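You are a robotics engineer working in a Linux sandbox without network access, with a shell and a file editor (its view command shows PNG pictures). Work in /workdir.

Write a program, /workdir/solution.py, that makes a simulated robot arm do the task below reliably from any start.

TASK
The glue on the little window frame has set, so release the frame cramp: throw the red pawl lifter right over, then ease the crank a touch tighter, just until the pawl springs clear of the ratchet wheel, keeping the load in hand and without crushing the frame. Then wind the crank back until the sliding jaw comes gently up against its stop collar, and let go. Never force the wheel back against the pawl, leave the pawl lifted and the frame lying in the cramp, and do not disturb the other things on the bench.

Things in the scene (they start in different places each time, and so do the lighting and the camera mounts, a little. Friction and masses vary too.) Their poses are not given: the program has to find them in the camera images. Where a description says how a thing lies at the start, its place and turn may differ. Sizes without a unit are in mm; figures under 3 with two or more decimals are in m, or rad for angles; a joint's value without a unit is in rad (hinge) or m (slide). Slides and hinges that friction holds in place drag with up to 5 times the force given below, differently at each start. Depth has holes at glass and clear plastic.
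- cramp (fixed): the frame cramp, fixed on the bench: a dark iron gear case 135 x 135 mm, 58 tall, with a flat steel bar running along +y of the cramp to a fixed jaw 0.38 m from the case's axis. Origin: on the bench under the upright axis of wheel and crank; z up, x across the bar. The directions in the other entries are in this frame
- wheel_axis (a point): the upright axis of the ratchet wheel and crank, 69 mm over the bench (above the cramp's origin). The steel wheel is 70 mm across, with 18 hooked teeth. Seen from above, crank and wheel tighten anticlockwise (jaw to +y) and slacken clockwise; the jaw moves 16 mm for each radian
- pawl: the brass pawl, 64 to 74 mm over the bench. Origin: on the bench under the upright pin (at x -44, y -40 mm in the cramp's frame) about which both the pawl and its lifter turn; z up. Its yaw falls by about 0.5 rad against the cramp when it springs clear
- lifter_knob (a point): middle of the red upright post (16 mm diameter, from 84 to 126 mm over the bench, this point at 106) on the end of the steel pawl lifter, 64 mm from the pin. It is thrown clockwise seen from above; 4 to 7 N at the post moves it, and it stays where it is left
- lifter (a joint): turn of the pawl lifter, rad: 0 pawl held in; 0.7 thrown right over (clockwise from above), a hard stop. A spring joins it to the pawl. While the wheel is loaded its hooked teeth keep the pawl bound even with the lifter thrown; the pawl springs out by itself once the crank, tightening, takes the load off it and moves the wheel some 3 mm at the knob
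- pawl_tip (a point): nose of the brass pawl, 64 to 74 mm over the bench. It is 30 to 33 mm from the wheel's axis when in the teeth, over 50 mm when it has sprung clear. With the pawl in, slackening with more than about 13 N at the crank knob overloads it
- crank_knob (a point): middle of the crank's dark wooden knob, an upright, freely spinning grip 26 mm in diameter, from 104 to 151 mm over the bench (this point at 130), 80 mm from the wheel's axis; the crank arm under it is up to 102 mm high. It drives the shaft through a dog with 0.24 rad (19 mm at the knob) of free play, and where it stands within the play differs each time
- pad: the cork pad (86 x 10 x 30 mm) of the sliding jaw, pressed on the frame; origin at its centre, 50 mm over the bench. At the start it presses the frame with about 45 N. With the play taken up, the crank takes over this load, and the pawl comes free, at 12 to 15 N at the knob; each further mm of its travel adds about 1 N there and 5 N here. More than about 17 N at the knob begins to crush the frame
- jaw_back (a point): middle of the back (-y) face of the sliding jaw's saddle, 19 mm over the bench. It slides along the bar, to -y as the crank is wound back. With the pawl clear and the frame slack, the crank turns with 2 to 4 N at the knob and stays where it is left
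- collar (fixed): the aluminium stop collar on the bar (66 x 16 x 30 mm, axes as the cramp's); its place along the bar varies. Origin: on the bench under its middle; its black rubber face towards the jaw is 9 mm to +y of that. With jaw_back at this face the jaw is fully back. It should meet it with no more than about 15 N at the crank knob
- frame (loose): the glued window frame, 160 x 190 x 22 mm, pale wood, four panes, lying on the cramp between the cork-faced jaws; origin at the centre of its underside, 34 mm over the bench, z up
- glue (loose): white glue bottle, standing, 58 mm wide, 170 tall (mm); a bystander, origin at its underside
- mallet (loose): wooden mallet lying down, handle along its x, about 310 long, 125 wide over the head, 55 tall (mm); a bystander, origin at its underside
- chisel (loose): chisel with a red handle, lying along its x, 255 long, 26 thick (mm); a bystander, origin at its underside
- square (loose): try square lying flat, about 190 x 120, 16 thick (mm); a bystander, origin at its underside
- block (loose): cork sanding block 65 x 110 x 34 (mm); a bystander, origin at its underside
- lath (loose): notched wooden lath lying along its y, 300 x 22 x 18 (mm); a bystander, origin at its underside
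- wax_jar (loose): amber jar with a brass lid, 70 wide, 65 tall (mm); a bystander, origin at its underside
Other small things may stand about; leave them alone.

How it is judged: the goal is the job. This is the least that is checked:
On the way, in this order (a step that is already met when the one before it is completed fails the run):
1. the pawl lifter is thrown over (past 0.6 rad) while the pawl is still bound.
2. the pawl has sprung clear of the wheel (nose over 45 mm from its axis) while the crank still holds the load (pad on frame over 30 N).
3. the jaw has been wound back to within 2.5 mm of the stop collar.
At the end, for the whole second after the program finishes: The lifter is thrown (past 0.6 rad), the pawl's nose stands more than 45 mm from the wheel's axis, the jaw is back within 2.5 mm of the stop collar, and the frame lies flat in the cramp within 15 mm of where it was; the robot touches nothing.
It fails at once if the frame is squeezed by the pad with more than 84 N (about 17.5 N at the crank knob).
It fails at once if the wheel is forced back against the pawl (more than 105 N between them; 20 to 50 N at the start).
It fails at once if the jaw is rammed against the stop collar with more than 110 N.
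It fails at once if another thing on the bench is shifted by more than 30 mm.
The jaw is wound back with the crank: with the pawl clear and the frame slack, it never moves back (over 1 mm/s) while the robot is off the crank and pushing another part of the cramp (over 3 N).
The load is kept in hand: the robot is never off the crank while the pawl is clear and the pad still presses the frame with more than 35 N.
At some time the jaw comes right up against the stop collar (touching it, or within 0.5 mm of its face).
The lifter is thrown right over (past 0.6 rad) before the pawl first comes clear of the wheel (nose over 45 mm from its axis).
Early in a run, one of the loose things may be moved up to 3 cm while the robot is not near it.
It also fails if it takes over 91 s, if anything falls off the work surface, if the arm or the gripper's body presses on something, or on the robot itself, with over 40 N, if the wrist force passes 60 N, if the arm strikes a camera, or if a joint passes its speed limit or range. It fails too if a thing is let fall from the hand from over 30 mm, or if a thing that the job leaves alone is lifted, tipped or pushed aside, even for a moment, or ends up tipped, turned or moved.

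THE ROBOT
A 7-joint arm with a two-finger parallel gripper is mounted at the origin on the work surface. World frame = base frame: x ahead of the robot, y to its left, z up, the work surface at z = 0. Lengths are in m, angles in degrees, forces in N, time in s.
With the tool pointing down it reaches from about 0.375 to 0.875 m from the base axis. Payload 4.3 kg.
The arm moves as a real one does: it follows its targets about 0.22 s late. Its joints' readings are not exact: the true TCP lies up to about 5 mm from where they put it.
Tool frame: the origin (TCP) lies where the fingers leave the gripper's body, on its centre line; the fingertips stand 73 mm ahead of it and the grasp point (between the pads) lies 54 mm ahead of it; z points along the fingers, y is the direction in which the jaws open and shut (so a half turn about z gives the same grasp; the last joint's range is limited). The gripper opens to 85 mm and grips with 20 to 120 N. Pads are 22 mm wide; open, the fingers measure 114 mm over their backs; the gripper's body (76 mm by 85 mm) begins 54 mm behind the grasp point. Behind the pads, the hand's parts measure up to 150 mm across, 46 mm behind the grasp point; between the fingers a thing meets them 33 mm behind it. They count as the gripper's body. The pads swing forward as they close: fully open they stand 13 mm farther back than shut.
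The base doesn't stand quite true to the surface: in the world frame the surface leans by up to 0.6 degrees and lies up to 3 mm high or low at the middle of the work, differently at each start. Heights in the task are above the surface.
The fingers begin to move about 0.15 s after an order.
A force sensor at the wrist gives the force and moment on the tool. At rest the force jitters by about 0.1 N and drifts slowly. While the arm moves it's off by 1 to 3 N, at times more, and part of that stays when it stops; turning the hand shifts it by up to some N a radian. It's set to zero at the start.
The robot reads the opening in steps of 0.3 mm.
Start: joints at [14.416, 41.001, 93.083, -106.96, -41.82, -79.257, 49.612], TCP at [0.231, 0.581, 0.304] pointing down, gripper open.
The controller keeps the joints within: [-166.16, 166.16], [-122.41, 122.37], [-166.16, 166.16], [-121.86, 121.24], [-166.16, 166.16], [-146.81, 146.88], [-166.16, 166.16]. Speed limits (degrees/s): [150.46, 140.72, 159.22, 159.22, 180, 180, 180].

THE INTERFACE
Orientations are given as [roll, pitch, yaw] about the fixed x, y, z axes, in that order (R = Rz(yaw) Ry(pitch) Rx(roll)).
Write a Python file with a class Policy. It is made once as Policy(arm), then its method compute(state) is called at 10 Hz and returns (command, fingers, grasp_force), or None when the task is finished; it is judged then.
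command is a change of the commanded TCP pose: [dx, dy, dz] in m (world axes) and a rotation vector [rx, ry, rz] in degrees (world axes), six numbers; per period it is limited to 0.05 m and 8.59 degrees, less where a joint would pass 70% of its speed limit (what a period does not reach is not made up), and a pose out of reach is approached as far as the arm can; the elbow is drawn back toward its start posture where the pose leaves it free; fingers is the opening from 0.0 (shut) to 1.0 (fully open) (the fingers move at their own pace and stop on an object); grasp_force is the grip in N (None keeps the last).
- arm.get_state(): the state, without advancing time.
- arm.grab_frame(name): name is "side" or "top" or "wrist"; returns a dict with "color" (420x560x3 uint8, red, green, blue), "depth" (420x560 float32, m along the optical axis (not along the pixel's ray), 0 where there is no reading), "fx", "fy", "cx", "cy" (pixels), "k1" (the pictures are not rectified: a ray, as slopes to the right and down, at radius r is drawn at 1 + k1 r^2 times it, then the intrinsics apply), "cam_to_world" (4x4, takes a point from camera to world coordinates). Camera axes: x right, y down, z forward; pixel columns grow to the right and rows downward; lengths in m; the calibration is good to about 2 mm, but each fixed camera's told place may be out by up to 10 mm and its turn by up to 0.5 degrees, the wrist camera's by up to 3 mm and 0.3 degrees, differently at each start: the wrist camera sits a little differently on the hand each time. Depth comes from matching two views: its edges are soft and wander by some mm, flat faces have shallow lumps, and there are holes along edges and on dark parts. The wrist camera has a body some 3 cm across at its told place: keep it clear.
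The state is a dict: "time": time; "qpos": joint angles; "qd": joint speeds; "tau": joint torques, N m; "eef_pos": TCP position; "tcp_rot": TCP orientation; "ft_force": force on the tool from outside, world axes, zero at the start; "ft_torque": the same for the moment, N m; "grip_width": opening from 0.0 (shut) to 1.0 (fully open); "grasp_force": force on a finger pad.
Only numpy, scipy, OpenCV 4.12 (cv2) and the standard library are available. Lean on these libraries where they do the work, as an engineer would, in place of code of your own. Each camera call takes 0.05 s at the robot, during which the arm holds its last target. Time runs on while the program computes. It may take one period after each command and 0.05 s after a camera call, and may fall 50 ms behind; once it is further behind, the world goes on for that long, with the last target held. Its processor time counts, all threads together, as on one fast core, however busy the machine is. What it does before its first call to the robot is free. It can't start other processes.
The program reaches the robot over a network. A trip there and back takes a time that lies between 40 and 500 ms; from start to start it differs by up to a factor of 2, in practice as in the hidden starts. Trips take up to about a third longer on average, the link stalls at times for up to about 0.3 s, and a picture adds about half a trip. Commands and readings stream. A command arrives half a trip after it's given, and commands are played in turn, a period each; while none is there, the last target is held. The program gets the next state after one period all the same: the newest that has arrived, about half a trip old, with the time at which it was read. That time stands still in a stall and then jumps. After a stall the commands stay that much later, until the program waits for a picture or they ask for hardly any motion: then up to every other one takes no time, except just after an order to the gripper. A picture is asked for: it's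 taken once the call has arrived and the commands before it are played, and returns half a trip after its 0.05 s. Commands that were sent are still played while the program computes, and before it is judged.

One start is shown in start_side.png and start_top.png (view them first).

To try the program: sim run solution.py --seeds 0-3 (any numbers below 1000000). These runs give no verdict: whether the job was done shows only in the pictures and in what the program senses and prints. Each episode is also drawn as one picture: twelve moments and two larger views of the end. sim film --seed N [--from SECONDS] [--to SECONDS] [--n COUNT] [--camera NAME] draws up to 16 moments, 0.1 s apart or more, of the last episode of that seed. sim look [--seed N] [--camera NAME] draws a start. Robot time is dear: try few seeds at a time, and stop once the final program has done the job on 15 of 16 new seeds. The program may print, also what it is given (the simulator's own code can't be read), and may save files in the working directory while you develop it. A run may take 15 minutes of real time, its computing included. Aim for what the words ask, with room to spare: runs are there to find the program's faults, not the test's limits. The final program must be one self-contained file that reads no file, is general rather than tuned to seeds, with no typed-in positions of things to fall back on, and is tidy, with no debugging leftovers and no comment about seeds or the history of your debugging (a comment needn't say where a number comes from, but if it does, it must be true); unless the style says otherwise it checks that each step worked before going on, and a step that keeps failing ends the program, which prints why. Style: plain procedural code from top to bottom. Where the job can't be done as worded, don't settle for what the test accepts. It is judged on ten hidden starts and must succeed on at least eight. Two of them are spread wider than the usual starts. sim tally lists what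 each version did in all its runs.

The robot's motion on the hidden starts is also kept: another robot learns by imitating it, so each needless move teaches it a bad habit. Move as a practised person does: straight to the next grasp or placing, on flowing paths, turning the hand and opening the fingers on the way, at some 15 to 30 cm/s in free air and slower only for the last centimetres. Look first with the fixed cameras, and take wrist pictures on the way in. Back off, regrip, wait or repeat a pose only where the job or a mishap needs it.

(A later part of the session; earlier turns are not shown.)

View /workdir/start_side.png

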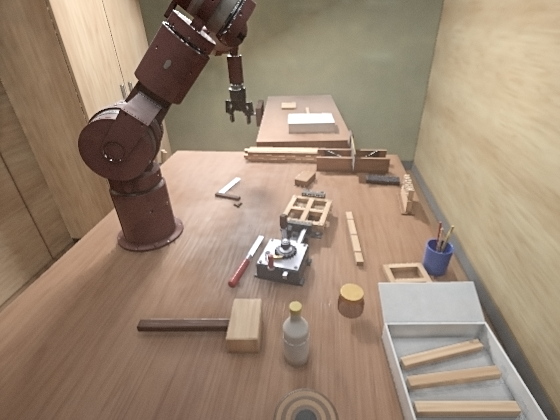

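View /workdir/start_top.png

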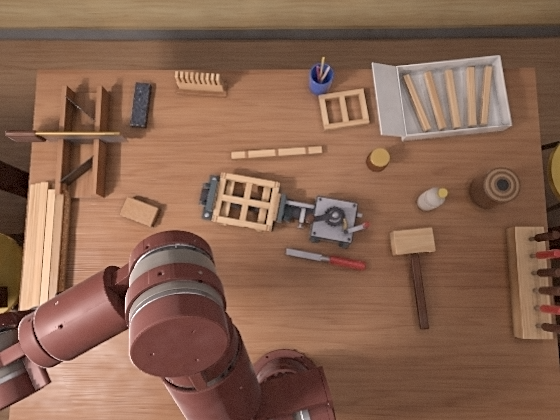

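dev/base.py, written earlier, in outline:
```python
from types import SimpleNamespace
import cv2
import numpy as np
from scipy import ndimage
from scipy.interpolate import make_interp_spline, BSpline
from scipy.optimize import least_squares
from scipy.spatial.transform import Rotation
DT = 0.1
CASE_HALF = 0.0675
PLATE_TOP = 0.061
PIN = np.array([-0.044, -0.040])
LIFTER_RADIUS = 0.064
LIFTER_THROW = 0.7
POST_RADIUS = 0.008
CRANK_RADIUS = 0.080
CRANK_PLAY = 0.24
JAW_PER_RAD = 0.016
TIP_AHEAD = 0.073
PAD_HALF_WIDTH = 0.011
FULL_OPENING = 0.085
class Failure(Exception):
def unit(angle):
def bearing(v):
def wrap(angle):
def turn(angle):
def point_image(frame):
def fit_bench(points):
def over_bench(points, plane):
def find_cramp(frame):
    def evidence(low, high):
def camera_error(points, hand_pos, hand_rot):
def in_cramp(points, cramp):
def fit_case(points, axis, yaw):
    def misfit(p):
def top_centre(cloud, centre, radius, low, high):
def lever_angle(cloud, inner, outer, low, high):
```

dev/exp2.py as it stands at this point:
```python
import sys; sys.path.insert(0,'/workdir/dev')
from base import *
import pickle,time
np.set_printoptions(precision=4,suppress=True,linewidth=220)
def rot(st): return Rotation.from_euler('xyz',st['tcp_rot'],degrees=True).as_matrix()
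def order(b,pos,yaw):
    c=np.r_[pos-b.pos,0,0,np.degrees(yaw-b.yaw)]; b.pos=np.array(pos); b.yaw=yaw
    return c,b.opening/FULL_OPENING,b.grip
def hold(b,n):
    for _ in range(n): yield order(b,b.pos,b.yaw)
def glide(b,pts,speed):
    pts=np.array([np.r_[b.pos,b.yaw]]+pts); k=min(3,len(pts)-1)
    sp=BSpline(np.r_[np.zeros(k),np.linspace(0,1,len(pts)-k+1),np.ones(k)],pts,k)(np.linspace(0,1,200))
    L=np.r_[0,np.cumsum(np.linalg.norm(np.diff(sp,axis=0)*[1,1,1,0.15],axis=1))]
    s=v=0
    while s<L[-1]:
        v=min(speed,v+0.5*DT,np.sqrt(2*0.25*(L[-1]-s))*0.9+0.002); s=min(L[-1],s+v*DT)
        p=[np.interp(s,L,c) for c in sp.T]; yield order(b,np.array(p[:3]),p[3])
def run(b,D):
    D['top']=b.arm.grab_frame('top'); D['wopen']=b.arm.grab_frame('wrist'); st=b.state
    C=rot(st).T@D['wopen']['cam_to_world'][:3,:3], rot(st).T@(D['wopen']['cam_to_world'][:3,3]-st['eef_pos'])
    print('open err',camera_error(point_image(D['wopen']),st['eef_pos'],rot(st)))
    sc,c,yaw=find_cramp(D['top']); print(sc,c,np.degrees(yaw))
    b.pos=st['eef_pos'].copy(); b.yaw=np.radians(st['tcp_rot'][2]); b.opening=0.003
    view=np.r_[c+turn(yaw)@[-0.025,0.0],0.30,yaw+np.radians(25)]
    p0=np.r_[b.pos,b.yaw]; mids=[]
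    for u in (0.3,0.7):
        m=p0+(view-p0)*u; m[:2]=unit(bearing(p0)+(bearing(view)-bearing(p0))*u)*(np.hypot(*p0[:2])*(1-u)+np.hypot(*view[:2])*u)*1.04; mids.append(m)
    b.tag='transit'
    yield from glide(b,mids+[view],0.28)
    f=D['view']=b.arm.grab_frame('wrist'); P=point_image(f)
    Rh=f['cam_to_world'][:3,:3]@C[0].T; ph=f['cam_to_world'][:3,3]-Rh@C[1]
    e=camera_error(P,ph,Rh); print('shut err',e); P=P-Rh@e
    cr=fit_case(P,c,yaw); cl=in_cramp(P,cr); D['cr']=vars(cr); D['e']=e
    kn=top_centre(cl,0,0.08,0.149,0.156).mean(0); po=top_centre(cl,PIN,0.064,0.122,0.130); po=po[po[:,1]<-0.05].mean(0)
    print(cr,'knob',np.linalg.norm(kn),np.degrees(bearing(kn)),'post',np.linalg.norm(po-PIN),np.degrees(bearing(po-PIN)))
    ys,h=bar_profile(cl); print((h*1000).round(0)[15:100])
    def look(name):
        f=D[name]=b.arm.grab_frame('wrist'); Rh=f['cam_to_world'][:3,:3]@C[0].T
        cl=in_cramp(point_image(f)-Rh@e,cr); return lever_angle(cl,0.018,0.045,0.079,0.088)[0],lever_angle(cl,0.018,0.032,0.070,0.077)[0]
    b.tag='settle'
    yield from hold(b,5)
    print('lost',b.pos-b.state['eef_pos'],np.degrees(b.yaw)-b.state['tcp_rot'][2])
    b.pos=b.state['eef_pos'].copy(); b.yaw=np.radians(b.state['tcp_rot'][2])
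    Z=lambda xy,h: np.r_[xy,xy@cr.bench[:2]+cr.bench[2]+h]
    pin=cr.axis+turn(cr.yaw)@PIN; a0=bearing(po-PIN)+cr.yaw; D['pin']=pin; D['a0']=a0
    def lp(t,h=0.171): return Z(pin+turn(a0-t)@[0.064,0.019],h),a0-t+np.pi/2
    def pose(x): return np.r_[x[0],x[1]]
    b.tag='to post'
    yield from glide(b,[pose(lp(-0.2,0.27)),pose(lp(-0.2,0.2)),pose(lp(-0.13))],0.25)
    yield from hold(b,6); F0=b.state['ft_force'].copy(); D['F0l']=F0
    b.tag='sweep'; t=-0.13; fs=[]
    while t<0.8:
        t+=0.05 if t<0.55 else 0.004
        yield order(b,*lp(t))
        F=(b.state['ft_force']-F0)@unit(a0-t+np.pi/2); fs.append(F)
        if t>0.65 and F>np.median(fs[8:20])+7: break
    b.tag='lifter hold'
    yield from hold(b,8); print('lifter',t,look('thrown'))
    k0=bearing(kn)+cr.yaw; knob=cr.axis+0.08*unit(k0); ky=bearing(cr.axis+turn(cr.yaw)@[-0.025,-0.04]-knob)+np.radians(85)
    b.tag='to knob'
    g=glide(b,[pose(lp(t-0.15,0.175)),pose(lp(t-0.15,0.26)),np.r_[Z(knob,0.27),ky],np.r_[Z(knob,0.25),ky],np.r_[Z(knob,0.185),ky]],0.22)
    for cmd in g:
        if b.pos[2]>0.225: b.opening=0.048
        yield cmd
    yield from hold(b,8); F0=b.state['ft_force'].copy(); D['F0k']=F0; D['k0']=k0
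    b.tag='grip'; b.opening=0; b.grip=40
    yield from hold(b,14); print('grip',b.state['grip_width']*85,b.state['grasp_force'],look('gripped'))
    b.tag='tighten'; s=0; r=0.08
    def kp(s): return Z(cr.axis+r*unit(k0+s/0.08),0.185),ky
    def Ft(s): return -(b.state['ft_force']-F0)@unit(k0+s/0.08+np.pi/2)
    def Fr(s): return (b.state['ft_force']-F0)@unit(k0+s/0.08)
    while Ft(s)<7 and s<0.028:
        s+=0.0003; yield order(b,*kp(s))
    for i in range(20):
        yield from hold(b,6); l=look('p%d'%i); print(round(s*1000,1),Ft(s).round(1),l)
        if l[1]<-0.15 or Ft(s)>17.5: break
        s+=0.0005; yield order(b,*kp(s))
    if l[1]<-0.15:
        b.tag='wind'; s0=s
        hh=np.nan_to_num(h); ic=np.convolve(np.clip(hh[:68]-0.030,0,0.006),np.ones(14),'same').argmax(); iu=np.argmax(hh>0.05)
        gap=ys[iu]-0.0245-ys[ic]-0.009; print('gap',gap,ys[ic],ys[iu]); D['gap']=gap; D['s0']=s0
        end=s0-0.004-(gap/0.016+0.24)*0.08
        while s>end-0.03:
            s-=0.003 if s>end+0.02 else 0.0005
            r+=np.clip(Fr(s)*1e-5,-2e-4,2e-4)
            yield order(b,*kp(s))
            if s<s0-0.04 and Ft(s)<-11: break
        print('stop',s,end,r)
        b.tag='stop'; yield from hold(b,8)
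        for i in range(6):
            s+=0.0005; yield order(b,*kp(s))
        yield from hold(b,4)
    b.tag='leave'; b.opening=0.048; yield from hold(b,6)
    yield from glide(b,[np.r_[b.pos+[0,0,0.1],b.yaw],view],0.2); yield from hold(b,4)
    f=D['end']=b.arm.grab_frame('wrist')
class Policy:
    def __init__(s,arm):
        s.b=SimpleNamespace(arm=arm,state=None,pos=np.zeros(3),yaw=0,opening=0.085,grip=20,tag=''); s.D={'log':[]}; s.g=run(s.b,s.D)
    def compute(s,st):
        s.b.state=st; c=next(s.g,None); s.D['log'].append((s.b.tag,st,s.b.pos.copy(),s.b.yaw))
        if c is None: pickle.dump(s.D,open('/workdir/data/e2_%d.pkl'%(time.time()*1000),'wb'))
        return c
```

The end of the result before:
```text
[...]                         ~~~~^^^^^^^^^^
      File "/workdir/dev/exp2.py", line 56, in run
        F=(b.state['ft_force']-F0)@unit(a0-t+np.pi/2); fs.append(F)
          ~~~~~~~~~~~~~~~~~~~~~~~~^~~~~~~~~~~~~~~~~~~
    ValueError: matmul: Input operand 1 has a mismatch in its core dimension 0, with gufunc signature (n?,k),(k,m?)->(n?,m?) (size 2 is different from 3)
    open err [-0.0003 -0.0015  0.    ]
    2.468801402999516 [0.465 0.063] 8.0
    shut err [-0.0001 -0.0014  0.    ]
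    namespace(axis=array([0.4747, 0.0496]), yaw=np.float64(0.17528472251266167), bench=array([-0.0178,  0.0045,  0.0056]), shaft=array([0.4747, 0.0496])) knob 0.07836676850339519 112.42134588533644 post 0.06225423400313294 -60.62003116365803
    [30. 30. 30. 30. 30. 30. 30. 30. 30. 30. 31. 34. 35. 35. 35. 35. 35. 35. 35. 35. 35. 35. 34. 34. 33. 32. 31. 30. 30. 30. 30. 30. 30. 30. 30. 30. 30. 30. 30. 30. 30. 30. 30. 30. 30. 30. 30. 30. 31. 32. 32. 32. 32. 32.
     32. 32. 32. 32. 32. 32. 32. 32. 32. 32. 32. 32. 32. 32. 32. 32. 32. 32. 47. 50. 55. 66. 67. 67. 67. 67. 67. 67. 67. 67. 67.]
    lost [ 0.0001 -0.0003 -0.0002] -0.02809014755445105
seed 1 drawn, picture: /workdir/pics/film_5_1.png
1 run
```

```bash
cd /workdir; sed -i "s/(b.state\['ft_force'\]-F0)@/(b.state['ft_force']-F0)[:2]@/g" dev/exp2.py; sim run dev/exp2.py --seeds 1-1
cat > dev/show2.py <<'E'
import sys; sys.path.insert(0,'dev')
from base import *
import pickle,glob
D=pickle.load(open(sorted(glob.glob('data/e2_*'))[int(sys.argv[1])],'rb'))
for tag,st,p,y in D['log']:
    e=st['eef_pos']
    if tag in('sweep','lifter hold'):
        a=bearing(e[:2]-D['pin']); ac=bearing(p[:2]-D['pin']); o=np.arctan2(19,64); F=st['ft_force']-D['F0l']
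        print(tag,'%.2f cmd %.3f meas %.3f r %.1f Ft %.1f Fr %.1f Fz %.1f'%(st['time'],D['a0']-ac+o,D['a0']-a+o,1000*np.linalg.norm(e[:2]-D['pin']),F[:2]@unit(a-o+np.pi/2),F[:2]@unit(a-o),F[2]))
    if tag in('grip','tighten','wind','stop'):
        c=D['cr']['axis']; a=bearing(e[:2]-c); ac=bearing(p[:2]-c); F=st['ft_force']-D['F0k']
        print(tag,'%.2f cmd %.2f meas %.2f r %.2f %.2f Ft %.1f Fr %.1f Fz %.1f w %.1f'%(st['time'],80*(ac-D['k0']),80*(a-D['k0']),1000*np.linalg.norm(p[:2]-c),1000*np.linalg.norm(e[:2]-c),-F[:2]@unit(a+np.pi/2),F[:2]@unit(a),F[2],85*st['grip_width']))
E
python3 dev/show2.py -1
```

```text
seed 1: stopped at 36.58 s: the force at the wrist passed 60 N (36.58 s, 0.18 s of it while the program computed)
  peaks (forces smoothed over 0.04 s; joint_speed as a share of its limit): {'wrist_N': 60.08, 'joint_speed': 0.47}
  printed:
    open err [-0.0003 -0.0015  0.    ]
    2.468801402999516 [0.465 0.063] 8.0
    shut err [-0.0001 -0.0014  0.    ]
    namespace(axis=array([0.4747, 0.0496]), yaw=np.float64(0.17528472251266167), bench=array([-0.0178,  0.0045,  0.0056]), shaft=array([0.4747, 0.0496])) knob 0.07836676850339519 112.42134588533644 post 0.06225423400313294 -60.62003116365803
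    [30. 30. 30. 30. 30. 30. 30. 30. 30. 30. 31. 34. 35. 35. 35. 35. 35. 35. 35. 35. 35. 35. 34. 34. 33. 32. 31. 30. 30. 30. 30. 30. 30. 30. 30. 30. 30. 30. 30. 30. 30. 30. 30. 30. 30. 30. 30. 30. 31. 32. 32. 32. 32. 32.
     32. 32. 32. 32. 32. 32. 32. 32. 32. 32. 32. 32. 32. 32. 32. 32. 32. 32. 47. 50. 55. 66. 67. 67. 67. 67. 67. 67. 67. 67. 67.]
    lost [ 0.0001 -0.0003 -0.0002] -0.02809014755445105
    lifter 0.7620000000000002 (np.float64(-1.6682165084231124), np.float64(-0.01425261188351618))
    grip 24.659953161592505 40.61670196708292 (np.float64(-1.7851431937139497), np.float64(0.04927719204971062))
    14.7 8.9 (np.float64(-1.7765294305166492), np.float64(0.031243459217369506))
    15.2 10.5 (np.float64(-1.7771346883824117), np.float64(0.0270718879140935))
    15.7 11.3 (np.float64(-1.7771086538826482), np.float64(0.029431310323000497))
    16.2 11.7 (np.float64(-1.7778952811375648), np.float64(0.018762860737562656))
    16.7 11.9 (np.float64(-1.7738178240237865), np.float64(0.0004512338087946647))
    17.2 12.2 (np.float64(-1.783978891998533), np.float64(-0.008203108403215474))
    17.7 12.6 (np.float64(-1.7762089851502991), np.float64(-0.024197338976072374))
    18.2 12.8 (np.float64(-1.7756570189113174), np.float64(-0.026037378402705178))
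    18.7 13.1 (np.float64(-1.77622856044806), np.float64(-0.05656578941715214))
    19.2 12.1 (np.float64(-1.7763127547980373), np.float64(-0.08412120431014028))
    19.7 13.8 (np.float64(-1.7770899289405724), np.float64(-0.10307858352988575))
    20.2 16.1 (np.float64(-1.7788034853938908), np.float64(-0.5039182309166337))
    gap 0.021500000000000068 0.10500000000000002 0.1600000000000001
seed 1 drawn, picture: /workdir/pics/film_6_1.png
1 run
Traceback (most recent call last):
  File "/workdir/dev/show2.py", line 4, in <module>
    D=pickle.load(open(sorted(glob.glob('data/e2_*'))[int(sys.argv[1])],'rb'))
                       ~~~~~~~~~~~~~~~~~~~~~~~~~~~~~~^^^^^^^^^^^^^^^^^^
IndexError: list index out of range
```

View /workdir/pics/film_6_1.png

```bash
cd /workdir; sim film --seed 1 --from 29 --to 36.5 --n 12 --camera wrist
```

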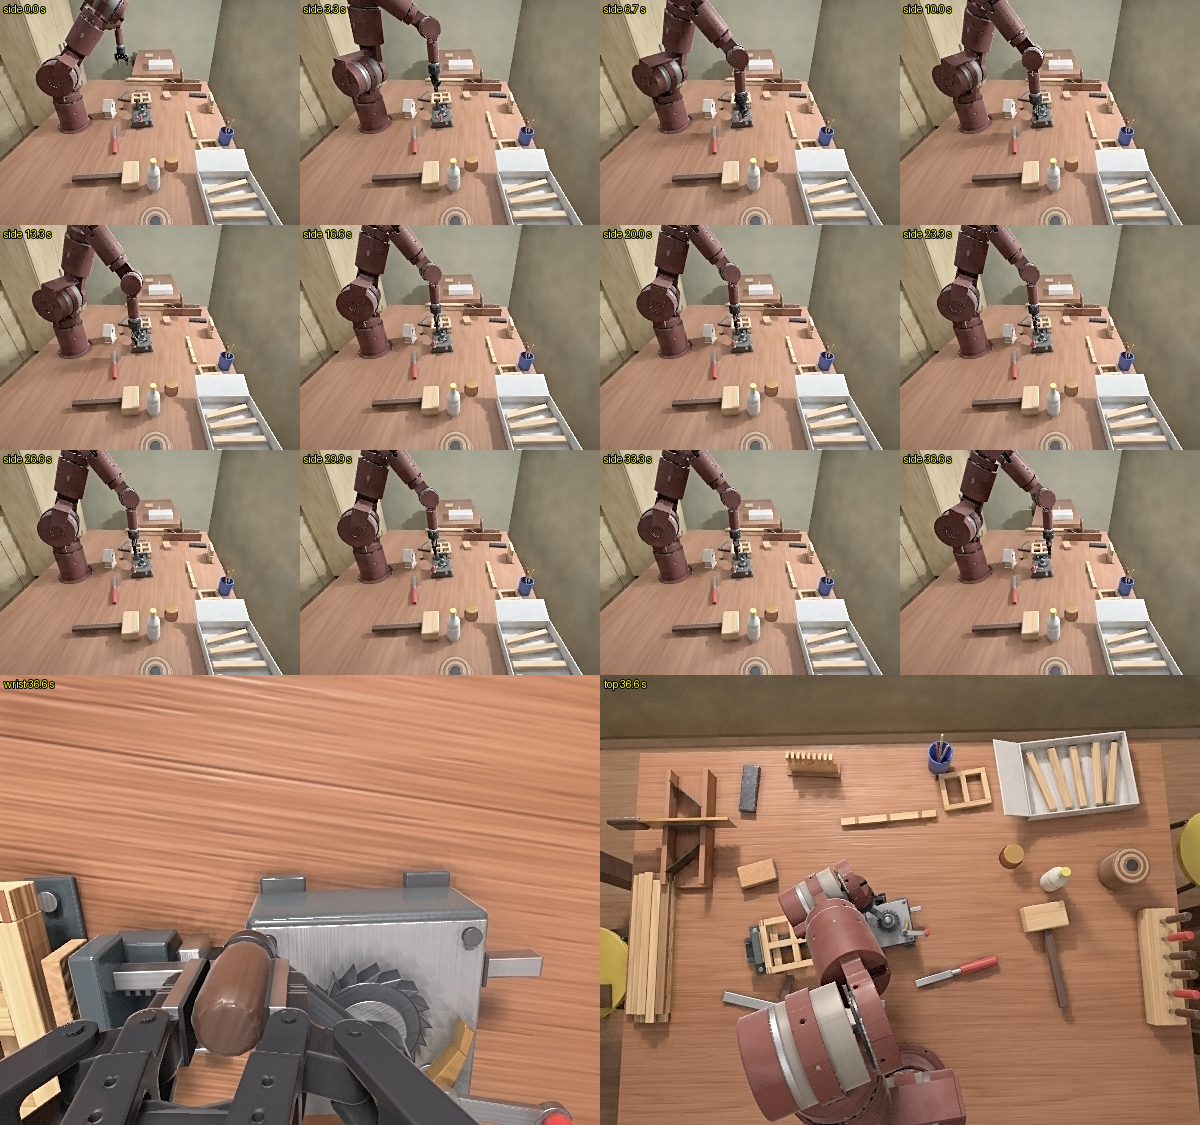

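```text
picture: /workdir/pics/part_0_1.png
```

View /workdir/pics/part_0_1.png

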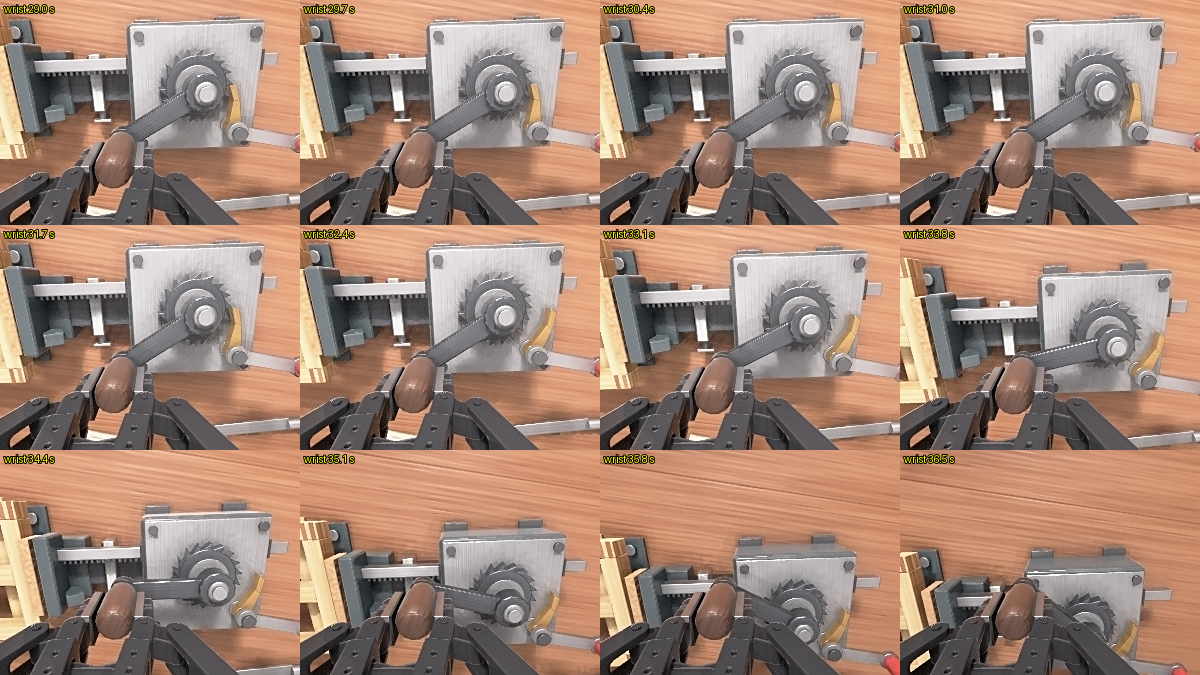

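```bash
cd /workdir; python3 - <<'E'
s=open('dev/exp2.py').read()
s=s.replace("c=next(s.g,None);","c=next(s.g,None) if np.linalg.norm(st['ft_force'])<38 else None;")
s=s.replace("            r+=np.clip(Fr(s)*1e-5,-2e-4,2e-4)\n","")
s=s.replace("s-=0.003 if","s-=0.002 if").replace("b.grip=40","b.grip=25")
s=s.replace("""    for i in range(20):
        yield from hold(b,6); l=look('p%d'%i)""","""    for i in range(20):
        yield from hold(b,4); l=look('p%d'%i)""")
open('dev/exp2.py','w').write(s)
E
sim run dev/exp2.py --seeds 1-1; python3 dev/show2.py -1
```

```text
seed 1: ran (31.16 s, 0.18 s of it while the program computed)
  peaks (forces smoothed over 0.04 s; joint_speed as a share of its limit): {'wrist_N': 49.47, 'joint_speed': 0.47}
  printed:
    open err [-0.0003 -0.0015  0.    ]
    2.468801402999516 [0.465 0.063] 8.0
    shut err [-0.0001 -0.0014  0.    ]
    namespace(axis=array([0.4747, 0.0496]), yaw=np.float64(0.17528472251266167), bench=array([-0.0178,  0.0045,  0.0056]), shaft=array([0.4747, 0.0496])) knob 0.07836676850339519 112.42134588533644 post 0.06225423400313294 -60.62003116365803
    [30. 30. 30. 30. 30. 30. 30. 30. 30. 30. 31. 34. 35. 35. 35. 35. 35. 35. 35. 35. 35. 35. 34. 34. 33. 32. 31. 30. 30. 30. 30. 30. 30. 30. 30. 30. 30. 30. 30. 30. 30. 30. 30. 30. 30. 30. 30. 30. 31. 32. 32. 32. 32. 32.
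     32. 32. 32. 32. 32. 32. 32. 32. 32. 32. 32. 32. 32. 32. 32. 32. 32. 32. 47. 50. 55. 66. 67. 67. 67. 67. 67. 67. 67. 67. 67.]
    lost [ 0.0001 -0.0003 -0.0002] -0.02809014755445105
    lifter 0.7620000000000002 (np.float64(-1.6682165084231124), np.float64(-0.01425261188351618))
    grip 24.984426229508195 27.203626170521602 (np.float64(-1.7852910607459531), np.float64(0.04906821862273815))
    14.7 8.8 (np.float64(-1.7779336662826206), np.float64(0.03212679478148362))
    15.2 9.8 (np.float64(-1.7758812692925816), np.float64(0.030075939034234236))
    15.7 11.3 (np.float64(-1.7791950854840937), np.float64(0.028191193833027255))
    16.2 11.7 (np.float64(-1.779077488749063), np.float64(0.012013200884396232))
    16.7 11.9 (np.float64(-1.7810077015882446), np.float64(0.010924585275058667))
    17.2 12.3 (np.float64(-1.7778855233250048), np.float64(-0.006276060709557671))
    17.7 12.5 (np.float64(-1.7802292158740518), np.float64(-0.02635449012059458))
    18.2 12.9 (np.float64(-1.7775426148577598), np.float64(-0.029547620375858428))
    18.7 13.1 (np.float64(-1.7771766240266318), np.float64(-0.057123252895557))
    19.2 12.1 (np.float64(-1.7761739854243734), np.float64(-0.08422964816741067))
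    19.7 14.6 (np.float64(-1.7785449204510493), np.float64(-0.49888839736901036))
    gap 0.021500000000000068 0.10500000000000002 0.1600000000000001
seed 1 drawn, picture: /workdir/pics/film_7_1.png
1 run
sweep 5.99 cmd -0.080 meas -0.131 r 67.3 Ft 0.0 Fr 0.0 Fz 0.0
sweep 6.10 cmd -0.030 meas -0.125 r 67.1 Ft 0.6 Fr 0.1 Fz 0.1
sweep 6.19 cmd 0.020 meas -0.122 r 67.0 Ft 1.1 Fr -0.3 Fz -0.0
sweep 6.30 cmd 0.070 meas -0.097 r 67.4 Ft 1.0 Fr 0.5 Fz -0.5
sweep 6.40 cmd 0.120 meas -0.047 r 66.9 Ft 1.6 Fr -0.6 Fz 0.5
sweep 6.50 cmd 0.170 meas 0.008 r 66.2 Ft 0.5 Fr 0.8 Fz -0.8
sweep 6.60 cmd 0.220 meas 0.054 r 66.2 Ft 4.8 Fr -0.1 Fz 3.5
sweep 6.70 cmd 0.270 meas 0.099 r 66.1 Ft 3.2 Fr 3.1 Fz 4.9
sweep 6.80 cmd 0.320 meas 0.151 r 66.1 Ft 5.0 Fr 0.6 Fz 3.2
sweep 6.90 cmd 0.370 meas 0.202 r 66.1 Ft 5.3 Fr 0.7 Fz 4.3
sweep 7.00 cmd 0.420 meas 0.251 r 66.2 Ft 4.8 Fr -1.1 Fz 3.6
sweep 7.10 cmd 0.470 meas 0.297 r 66.3 Ft 4.9 Fr -3.3 Fz 0.4
sweep 7.20 cmd 0.520 meas 0.344 r 66.4 Ft 4.5 Fr -4.7 Fz -2.9
sweep 7.30 cmd 0.570 meas 0.390 r 66.6 Ft 4.7 Fr -2.4 Fz -2.6
sweep 7.40 cmd 0.574 meas 0.436 r 66.8 Ft 4.8 Fr -2.6 Fz -2.2
sweep 7.50 cmd 0.578 meas 0.479 r 67.0 Ft 5.3 Fr -2.6 Fz -2.3
sweep 7.60 cmd 0.582 meas 0.522 r 67.3 Ft 5.2 Fr -3.8 Fz -3.3
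sweep 7.70 cmd 0.586 meas 0.552 r 67.5 Ft 4.9 Fr -4.3 Fz -2.7
sweep 7.80 cmd 0.590 meas 0.561 r 67.5 Ft 5.3 Fr -1.5 Fz -3.6
sweep 7.90 cmd 0.594 meas 0.565 r 67.5 Ft 5.7 Fr -0.5 Fz -3.6
sweep 8.00 cmd 0.598 meas 0.571 r 67.5 Ft 5.5 Fr -1.8 Fz -3.2
sweep 8.10 cmd 0.602 meas 0.575 r 67.5 Ft 5.4 Fr -2.1 Fz -3.4
sweep 8.20 cmd 0.606 meas 0.580 r 67.5 Ft 6.0 Fr -1.9 Fz -2.9
sweep 8.30 cmd 0.610 meas 0.588 r 67.5 Ft 5.5 Fr -1.5 Fz 1.3
sweep 8.40 cmd 0.614 meas 0.593 r 67.5 Ft 5.9 Fr -1.4 Fz 1.6
sweep 8.50 cmd 0.618 meas 0.596 r 67.5 Ft 5.9 Fr -1.3 Fz 1.2
sweep 8.60 cmd 0.622 meas 0.600 r 67.5 Ft 5.6 Fr -1.8 Fz 0.7
sweep 8.70 cmd 0.626 meas 0.604 r 67.5 Ft 5.7 Fr -1.5 Fz 0.5
sweep 8.80 cmd 0.630 meas 0.607 r 67.5 Ft 5.8 Fr -1.4 Fz 0.3
sweep 8.90 cmd 0.634 meas 0.611 r 67.5 Ft 5.5 Fr -1.4 Fz 0.0
sweep 9.00 cmd 0.638 meas 0.614 r 67.5 Ft 5.6 Fr -1.5 Fz -0.2
sweep 9.10 cmd 0.642 meas 0.618 r 67.5 Ft 5.7 Fr -1.5 Fz -0.6
sweep 9.20 cmd 0.646 meas 0.621 r 67.5 Ft 5.9 Fr -1.7 Fz -0.5
sweep 9.30 cmd 0.650 meas 0.625 r 67.5 Ft 5.9 Fr -1.9 Fz -1.0
sweep 9.40 cmd 0.654 meas 0.629 r 67.5 Ft 5.6 Fr -1.9 Fz -1.6
sweep 9.50 cmd 0.658 meas 0.632 r 67.5 Ft 5.7 Fr -1.8 Fz -2.1
sweep 9.60 cmd 0.662 meas 0.635 r 67.6 Ft 5.7 Fr -2.1 Fz -2.0
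sweep 9.70 cmd 0.666 meas 0.639 r 67.6 Ft 6.0 Fr -1.8 Fz -2.3
sweep 9.79 cmd 0.670 meas 0.642 r 67.6 Ft 5.8 Fr -1.6 Fz -2.5
sweep 9.90 cmd 0.674 meas 0.646 r 67.6 Ft 5.7 Fr -1.8 Fz -3.4
sweep 10.00 cmd 0.678 meas 0.654 r 67.5 Ft 6.2 Fr -1.1 Fz -0.2
sweep 10.10 cmd 0.682 meas 0.660 r 67.5 Ft 6.2 Fr -1.7 Fz 1.4
sweep 10.20 cmd 0.686 meas 0.664 r 67.5 Ft 6.1 Fr -1.4 Fz 1.5
sweep 10.30 cmd 0.690 meas 0.667 r 67.5 Ft 6.4 Fr -1.1 Fz 0.6
sweep 10.40 cmd 0.694 meas 0.671 r 67.5 Ft 6.1 Fr -1.5 Fz -0.0
sweep 10.50 cmd 0.698 meas 0.674 r 67.5 Ft 6.2 Fr -1.5 Fz -0.5
sweep 10.60 cmd 0.702 meas 0.678 r 67.5 Ft 6.4 Fr -1.5 Fz -1.1
sweep 10.70 cmd 0.706 meas 0.681 r 67.5 Ft 6.0 Fr -1.5 Fz -1.4
sweep 10.79 cmd 0.710 meas 0.685 r 67.5 Ft 5.9 Fr -1.9 Fz -2.2
sweep 10.90 cmd 0.714 meas 0.688 r 67.6 Ft 6.1 Fr -1.8 Fz -2.5
sweep 11.00 cmd 0.718 meas 0.692 r 67.6 Ft 6.0 Fr -1.4 Fz -3.3
sweep 11.10 cmd 0.722 meas 0.695 r 67.6 Ft 6.0 Fr -1.6 Fz -3.9
sweep 11.20 cmd 0.726 meas 0.699 r 67.6 Ft 6.0 Fr -1.8 Fz -4.4
sweep 11.30 cmd 0.730 meas 0.702 r 67.6 Ft 5.8 Fr -1.9 Fz -5.2
sweep 11.40 cmd 0.734 meas 0.706 r 67.6 Ft 6.3 Fr -1.6 Fz -6.3
sweep 11.50 cmd 0.738 meas 0.712 r 67.5 Ft 6.2 Fr -0.9 Fz -4.2
sweep 11.60 cmd 0.742 meas 0.720 r 67.5 Ft 5.8 Fr -1.6 Fz -1.6
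sweep 11.69 cmd 0.746 meas 0.723 r 67.5 Ft 6.0 Fr -1.4 Fz -2.3
sweep 11.80 cmd 0.750 meas 0.727 r 67.5 Ft 6.2 Fr -1.6 Fz -2.9
sweep 11.89 cmd 0.754 meas 0.729 r 67.5 Ft 7.8 Fr -1.6 Fz -3.7
sweep 12.00 cmd 0.758 meas 0.730 r 67.5 Ft 10.0 Fr -1.0 Fz -5.3
sweep 12.10 cmd 0.762 meas 0.731 r 67.6 Ft 11.7 Fr -1.3 Fz -6.7
lifter hold 12.19 cmd 0.762 meas 0.732 r 67.6 Ft 12.9 Fr -1.1 Fz -7.2
lifter hold 12.29 cmd 0.762 meas 0.734 r 67.6 Ft 15.0 Fr -0.8 Fz -8.7
lifter hold 12.40 cmd 0.762 meas 0.735 r 67.6 Ft 16.7 Fr -0.7 Fz -9.9
lifter hold 12.50 cmd 0.762 meas 0.735 r 67.6 Ft 17.4 Fr -0.8 Fz -10.8
lifter hold 12.60 cmd 0.762 meas 0.736 r 67.6 Ft 17.8 Fr -0.4 Fz -11.1
lifter hold 12.70 cmd 0.762 meas 0.736 r 67.6 Ft 17.8 Fr -0.4 Fz -11.0
lifter hold 12.80 cmd 0.762 meas 0.736 r 67.6 Ft 18.0 Fr -0.5 Fz -11.0
lifter hold 12.89 cmd 0.762 meas 0.736 r 67.6 Ft 18.0 Fr -0.5 Fz -11.1
grip 15.95 cmd 0.00 meas -0.08 r 80.00 79.77 Ft 0.0 Fr 0.0 Fz 0.0 w 48.0
grip 16.05 cmd 0.00 meas -0.05 r 80.00 79.84 Ft -0.1 Fr 0.1 Fz -0.1 w 48.0
grip 16.15 cmd 0.00 meas -0.04 r 80.00 79.83 Ft 0.0 Fr 0.1 Fz 0.1 w 48.0
grip 16.25 cmd 0.00 meas -0.03 r 80.00 79.81 Ft -0.0 Fr 0.1 Fz -0.2 w 40.9
grip 16.35 cmd 0.00 meas -0.02 r 80.00 79.74 Ft -1.6 Fr -5.9 Fz 5.8 w 26.3
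grip 16.45 cmd 0.00 meas -0.05 r 80.00 79.62 Ft 0.5 Fr -0.4 Fz 12.2 w 25.0
grip 16.55 cmd 0.00 meas -0.05 r 80.00 79.63 Ft 0.5 Fr -0.3 Fz 12.2 w 25.0
grip 16.65 cmd 0.00 meas -0.05 r 80.00 79.62 Ft 0.5 Fr -0.4 Fz 12.3 w 25.0
grip 16.75 cmd 0.00 meas -0.04 r 80.00 79.63 Ft 0.5 Fr -0.3 Fz 12.3 w 25.0
grip 16.85 cmd 0.00 meas -0.05 r 80.00 79.63 Ft 0.5 Fr -0.3 Fz 12.2 w 25.0
grip 16.95 cmd 0.00 meas -0.05 r 80.00 79.63 Ft 0.4 Fr -0.4 Fz 12.3 w 25.0
grip 17.04 cmd 0.00 meas -0.05 r 80.00 79.62 Ft 0.4 Fr -0.4 Fz 12.2 w 25.0
grip 17.15 cmd 0.00 meas -0.06 r 80.00 79.64 Ft 0.5 Fr -0.4 Fz 12.2 w 25.0
grip 17.25 cmd 0.00 meas -0.05 r 80.00 79.62 Ft 0.5 Fr -0.4 Fz 12.2 w 25.0
tighten 17.35 cmd 0.30 meas -0.06 r 80.00 79.63 Ft 0.5 Fr -0.4 Fz 12.2 w 25.0
tighten 17.62 cmd 0.60 meas -0.05 r 80.00 79.64 Ft 0.5 Fr -0.3 Fz 12.2 w 25.0
tighten 17.72 cmd 0.90 meas -0.05 r 80.00 79.63 Ft 0.5 Fr -0.3 Fz 12.2 w 25.0
tighten 17.82 cmd 1.20 meas 0.00 r 80.00 79.64 Ft 1.2 Fr -0.3 Fz 11.0 w 25.0
tighten 17.92 cmd 1.50 meas 0.30 r 80.00 79.65 Ft 1.4 Fr -1.2 Fz 9.9 w 25.0
tighten 18.01 cmd 1.80 meas 0.58 r 80.00 79.63 Ft 1.0 Fr -0.3 Fz 8.7 w 25.0
tighten 18.11 cmd 2.10 meas 0.64 r 80.00 79.63 Ft 1.4 Fr -0.7 Fz 6.9 w 25.0
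tighten 18.22 cmd 2.40 meas 0.86 r 80.00 79.64 Ft 1.2 Fr -1.0 Fz 5.4 w 25.0
tighten 18.32 cmd 2.70 meas 1.11 r 80.00 79.64 Ft 1.3 Fr -1.0 Fz 3.6 w 25.0
tighten 18.41 cmd 3.00 meas 1.36 r 80.00 79.65 Ft 1.2 Fr -1.6 Fz 2.3 w 25.0
tighten 18.51 cmd 3.30 meas 1.95 r 80.00 79.69 Ft 1.0 Fr -1.4 Fz 6.8 w 25.0
tighten 18.62 cmd 3.60 meas 2.45 r 80.00 79.71 Ft 1.3 Fr -1.0 Fz 9.7 w 25.0
tighten 18.71 cmd 3.90 meas 2.68 r 80.00 79.73 Ft 1.1 Fr -1.6 Fz 8.0 w 25.0
tighten 18.82 cmd 4.20 meas 2.94 r 80.00 79.72 Ft 1.1 Fr -1.4 Fz 6.1 w 25.0
tighten 18.92 cmd 4.50 meas 3.18 r 80.00 79.71 Ft 1.1 Fr -1.5 Fz 4.4 w 25.0
tighten 19.02 cmd 4.80 meas 3.44 r 80.00 79.71 Ft 1.2 Fr -1.6 Fz 3.1 w 25.0
tighten 19.12 cmd 5.10 meas 3.72 r 80.00 79.73 Ft 1.1 Fr -1.0 Fz 7.9 w 25.0
tighten 19.22 cmd 5.40 meas 3.98 r 80.00 79.74 Ft 1.3 Fr -0.7 Fz 9.9 w 25.0
tighten 19.31 cmd 5.70 meas 4.19 r 80.00 79.75 Ft 1.3 Fr -1.0 Fz 8.1 w 25.0
tighten 19.42 cmd 6.00 meas 4.61 r 80.00 79.76 Ft 1.4 Fr -1.1 Fz 8.7 w 25.0
tighten 19.52 cmd 6.30 meas 5.14 r 80.00 79.78 Ft 1.3 Fr -0.4 Fz 12.6 w 25.0
tighten 19.62 cmd 6.60 meas 5.42 r 80.00 79.78 Ft 1.2 Fr -0.5 Fz 11.3 w 25.0
tighten 19.72 cmd 6.90 meas 5.67 r 80.00 79.80 Ft 1.1 Fr -0.6 Fz 9.5 w 25.0
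tighten 19.82 cmd 7.20 meas 5.93 r 80.00 79.79 Ft 1.3 Fr -0.9 Fz 7.4 w 25.0
tighten 19.92 cmd 7.50 meas 6.16 r 80.00 79.78 Ft 1.2 Fr -0.8 Fz 5.7 w 25.0
tighten 20.02 cmd 7.80 meas 6.46 r 80.00 79.79 Ft 1.2 Fr -0.1 Fz 9.5 w 25.0
tighten 20.12 cmd 8.10 meas 6.70 r 80.00 79.80 Ft 1.2 Fr 0.4 Fz 10.7 w 25.0
tighten 20.21 cmd 8.40 meas 6.94 r 80.00 79.81 Ft 1.4 Fr 0.3 Fz 9.4 w 25.0
tighten 20.32 cmd 8.70 meas 7.21 r 80.00 79.81 Ft 1.2 Fr 0.2 Fz 8.5 w 25.0
tighten 20.41 cmd 9.00 meas 7.45 r 80.00 79.80 Ft 1.3 Fr 0.5 Fz 8.5 w 25.0
tighten 20.52 cmd 9.30 meas 7.89 r 80.00 79.84 Ft 1.4 Fr 0.1 Fz 11.5 w 25.0
tighten 20.62 cmd 9.60 meas 8.42 r 80.00 79.86 Ft 1.1 Fr 0.5 Fz 14.0 w 25.0
tighten 20.71 cmd 9.90 meas 8.68 r 80.00 79.86 Ft 1.5 Fr 0.2 Fz 12.5 w 25.0
tighten 20.81 cmd 10.20 meas 8.91 r 80.00 79.86 Ft 1.2 Fr 0.3 Fz 10.4 w 25.0
tighten 20.92 cmd 10.50 meas 9.19 r 80.00 79.85 Ft 1.0 Fr 0.1 Fz 7.8 w 25.0
tighten 21.02 cmd 10.80 meas 9.45 r 80.00 79.87 Ft 1.3 Fr 0.3 Fz 7.9 w 25.0
tighten 21.12 cmd 11.10 meas 9.74 r 80.00 79.86 Ft 1.4 Fr 1.0 Fz 11.6 w 25.0
tighten 21.22 cmd 11.40 meas 9.99 r 80.00 79.87 Ft 1.3 Fr 1.1 Fz 11.4 w 25.0
tighten 21.31 cmd 11.70 meas 10.23 r 80.00 79.88 Ft 1.4 Fr 1.1 Fz 10.3 w 25.0
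tighten 21.42 cmd 12.00 meas 10.51 r 80.00 79.88 Ft 1.5 Fr 1.3 Fz 10.1 w 25.0
tighten 21.52 cmd 12.30 meas 10.77 r 80.00 79.87 Ft 1.3 Fr 1.6 Fz 9.9 w 25.0
tighten 21.62 cmd 12.60 meas 11.03 r 80.00 79.88 Ft 1.6 Fr 1.7 Fz 9.7 w 25.0
tighten 21.72 cmd 12.90 meas 11.23 r 80.00 79.88 Ft 2.4 Fr 1.6 Fz 9.3 w 25.0
tighten 21.81 cmd 13.20 meas 11.40 r 80.00 79.89 Ft 3.1 Fr 1.6 Fz 8.8 w 25.0
tighten 21.92 cmd 13.50 meas 11.61 r 80.00 79.89 Ft 3.9 Fr 1.8 Fz 8.1 w 25.0
tighten 22.02 cmd 13.80 meas 11.83 r 80.00 79.89 Ft 4.4 Fr 1.9 Fz 7.6 w 25.0
tighten 22.11 cmd 14.10 meas 12.00 r 80.00 79.90 Ft 5.2 Fr 1.9 Fz 7.2 w 25.0
tighten 22.22 cmd 14.40 meas 12.23 r 80.00 79.90 Ft 5.9 Fr 1.9 Fz 6.8 w 25.0
tighten 22.32 cmd 14.70 meas 12.44 r 80.00 79.90 Ft 6.4 Fr 1.7 Fz 6.5 w 25.0
tighten 22.42 cmd 14.70 meas 12.64 r 80.00 79.91 Ft 7.0 Fr 2.0 Fz 6.0 w 25.0
tighten 22.52 cmd 14.70 meas 12.84 r 80.00 79.91 Ft 7.5 Fr 2.0 Fz 5.6 w 25.0
tighten 22.62 cmd 14.70 meas 13.05 r 80.00 79.91 Ft 8.3 Fr 2.3 Fz 5.5 w 25.0
tighten 22.72 cmd 14.70 meas 13.16 r 80.00 79.92 Ft 8.6 Fr 2.4 Fz 5.1 w 25.0
tighten 22.81 cmd 15.20 meas 13.18 r 80.00 79.94 Ft 8.8 Fr 2.1 Fz 5.0 w 25.0
tighten 23.06 cmd 15.20 meas 13.21 r 80.00 79.92 Ft 8.8 Fr 2.2 Fz 5.0 w 25.0
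tighten 23.15 cmd 15.20 meas 13.24 r 80.00 79.90 Ft 8.8 Fr 2.7 Fz 5.2 w 25.0
tighten 23.25 cmd 15.20 meas 13.41 r 80.00 79.93 Ft 9.2 Fr 1.7 Fz 3.6 w 25.0
tighten 23.36 cmd 15.20 meas 13.73 r 80.00 79.96 Ft 10.2 Fr 1.6 Fz 3.7 w 25.0
tighten 23.46 cmd 15.70 meas 13.83 r 80.00 79.97 Ft 9.8 Fr 2.2 Fz 7.3 w 25.0
tighten 23.69 cmd 15.70 meas 13.85 r 80.00 79.99 Ft 10.3 Fr 1.7 Fz 7.5 w 25.0
tighten 23.79 cmd 15.70 meas 13.90 r 80.00 79.97 Ft 10.7 Fr 2.1 Fz 7.8 w 25.0
tighten 23.89 cmd 15.70 meas 14.08 r 80.00 79.99 Ft 11.0 Fr 1.0 Fz 5.9 w 25.0
tighten 23.99 cmd 15.70 meas 14.28 r 80.00 79.97 Ft 11.4 Fr 1.8 Fz 4.0 w 25.0
tighten 24.09 cmd 16.20 meas 14.34 r 80.00 80.01 Ft 11.2 Fr 1.0 Fz 3.1 w 25.0
tighten 24.32 cmd 16.20 meas 14.35 r 80.00 80.00 Ft 11.3 Fr 0.8 Fz 3.0 w 25.0
tighten 24.43 cmd 16.20 meas 14.40 r 80.00 79.98 Ft 11.2 Fr 1.3 Fz 3.0 w 25.0
tighten 24.53 cmd 16.20 meas 14.54 r 80.00 80.00 Ft 11.3 Fr 1.7 Fz 5.9 w 25.0
tighten 24.63 cmd 16.20 meas 14.61 r 80.00 79.97 Ft 11.5 Fr 2.9 Fz 8.2 w 25.0
tighten 24.73 cmd 16.70 meas 14.64 r 80.00 80.01 Ft 11.7 Fr 2.1 Fz 7.5 w 25.0
tighten 24.98 cmd 16.70 meas 14.68 r 80.00 80.00 Ft 11.5 Fr 1.9 Fz 7.2 w 25.0
tighten 25.07 cmd 16.70 meas 14.71 r 80.00 79.98 Ft 11.6 Fr 2.4 Fz 7.5 w 25.0
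tighten 25.17 cmd 16.70 meas 14.89 r 80.00 80.00 Ft 11.7 Fr 1.6 Fz 6.1 w 25.0
tighten 25.27 cmd 16.70 meas 15.12 r 80.00 79.99 Ft 11.9 Fr 2.3 Fz 4.1 w 25.0
tighten 25.38 cmd 17.20 meas 15.16 r 80.00 80.01 Ft 11.8 Fr 1.6 Fz 3.1 w 25.0
tighten 25.60 cmd 17.20 meas 15.19 r 80.00 80.02 Ft 11.9 Fr 1.4 Fz 3.0 w 25.0
tighten 25.70 cmd 17.20 meas 15.23 r 80.00 79.99 Ft 12.0 Fr 1.8 Fz 3.0 w 25.0
tighten 25.81 cmd 17.20 meas 15.39 r 80.00 80.01 Ft 11.9 Fr 1.8 Fz 3.3 w 25.0
tighten 25.90 cmd 17.20 meas 15.44 r 80.00 79.98 Ft 12.4 Fr 3.5 Fz 7.1 w 25.0
tighten 26.01 cmd 17.70 meas 15.49 r 80.00 80.01 Ft 12.3 Fr 2.7 Fz 7.2 w 25.0
tighten 26.25 cmd 17.70 meas 15.50 r 80.00 80.01 Ft 12.3 Fr 2.8 Fz 7.0 w 25.0
tighten 26.35 cmd 17.70 meas 15.54 r 80.00 79.97 Ft 12.3 Fr 3.8 Fz 7.1 w 25.0
tighten 26.45 cmd 17.70 meas 15.74 r 80.00 80.03 Ft 12.3 Fr 1.8 Fz 5.3 w 25.0
tighten 26.55 cmd 17.70 meas 15.96 r 80.00 79.98 Ft 12.4 Fr 3.1 Fz 3.6 w 25.0
tighten 26.65 cmd 18.20 meas 15.99 r 80.00 80.02 Ft 12.5 Fr 2.0 Fz 2.8 w 25.0
tighten 26.80 cmd 18.20 meas 16.01 r 80.00 80.02 Ft 12.4 Fr 2.0 Fz 2.6 w 25.0
tighten 26.99 cmd 18.20 meas 16.02 r 80.00 80.01 Ft 12.6 Fr 2.3 Fz 2.6 w 25.0
tighten 27.09 cmd 18.20 meas 16.02 r 80.00 79.99 Ft 12.6 Fr 2.9 Fz 2.6 w 25.0
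tighten 27.18 cmd 18.20 meas 16.15 r 80.00 80.03 Ft 12.5 Fr 1.3 Fz 1.6 w 25.0
tighten 27.29 cmd 18.70 meas 16.26 r 80.00 79.97 Ft 12.8 Fr 4.3 Fz 5.5 w 25.0
tighten 27.55 cmd 18.70 meas 16.33 r 80.00 80.01 Ft 12.8 Fr 3.2 Fz 6.6 w 25.0
tighten 27.64 cmd 18.70 meas 16.37 r 80.00 79.98 Ft 13.0 Fr 4.3 Fz 6.5 w 25.0
tighten 27.75 cmd 18.70 meas 16.57 r 80.00 80.03 Ft 12.9 Fr 2.4 Fz 5.0 w 25.0
tighten 27.85 cmd 18.70 meas 16.79 r 80.00 79.99 Ft 13.1 Fr 3.8 Fz 3.2 w 25.0
tighten 27.95 cmd 19.20 meas 16.84 r 80.00 80.03 Ft 13.0 Fr 2.6 Fz 2.1 w 25.0
tighten 28.21 cmd 19.20 meas 16.85 r 80.00 80.01 Ft 13.2 Fr 2.8 Fz 2.1 w 25.0
tighten 28.31 cmd 19.20 meas 16.89 r 80.00 79.98 Ft 13.2 Fr 4.0 Fz 2.2 w 25.0
tighten 28.40 cmd 19.20 meas 17.05 r 80.00 80.05 Ft 13.2 Fr 1.6 Fz 1.5 w 25.0
tighten 28.51 cmd 19.20 meas 17.34 r 80.00 80.01 Ft 13.6 Fr 3.7 Fz 5.9 w 25.0
tighten 28.61 cmd 19.70 meas 17.35 r 80.00 80.02 Ft 12.1 Fr 3.4 Fz 6.4 w 25.0
tighten 28.85 cmd 19.70 meas 17.31 r 80.00 80.02 Ft 11.9 Fr 4.0 Fz 6.3 w 25.0
tighten 28.95 cmd 19.70 meas 17.35 r 80.00 80.00 Ft 12.6 Fr 4.6 Fz 6.5 w 25.0
tighten 29.05 cmd 19.70 meas 17.51 r 80.00 80.03 Ft 13.7 Fr 2.9 Fz 4.3 w 25.0
tighten 29.15 cmd 19.70 meas 17.70 r 80.00 80.01 Ft 13.8 Fr 3.7 Fz 2.4 w 25.0
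wind 29.25 cmd 17.70 meas 17.75 r 80.00 80.04 Ft 14.5 Fr 3.6 Fz 1.2 w 25.0
wind 29.50 cmd 15.70 meas 17.56 r 80.00 80.03 Ft 13.5 Fr 3.7 Fz 1.5 w 25.0
wind 29.60 cmd 13.70 meas 17.59 r 80.00 80.03 Ft 14.2 Fr 3.9 Fz 4.8 w 25.0
wind 29.70 cmd 11.70 meas 17.56 r 80.00 80.24 Ft 14.6 Fr -0.0 Fz 20.2 w 25.0
wind 29.79 cmd 11.70 meas 17.50 r 80.00 80.56 Ft 13.4 Fr -6.7 Fz 40.2 w 25.0
```

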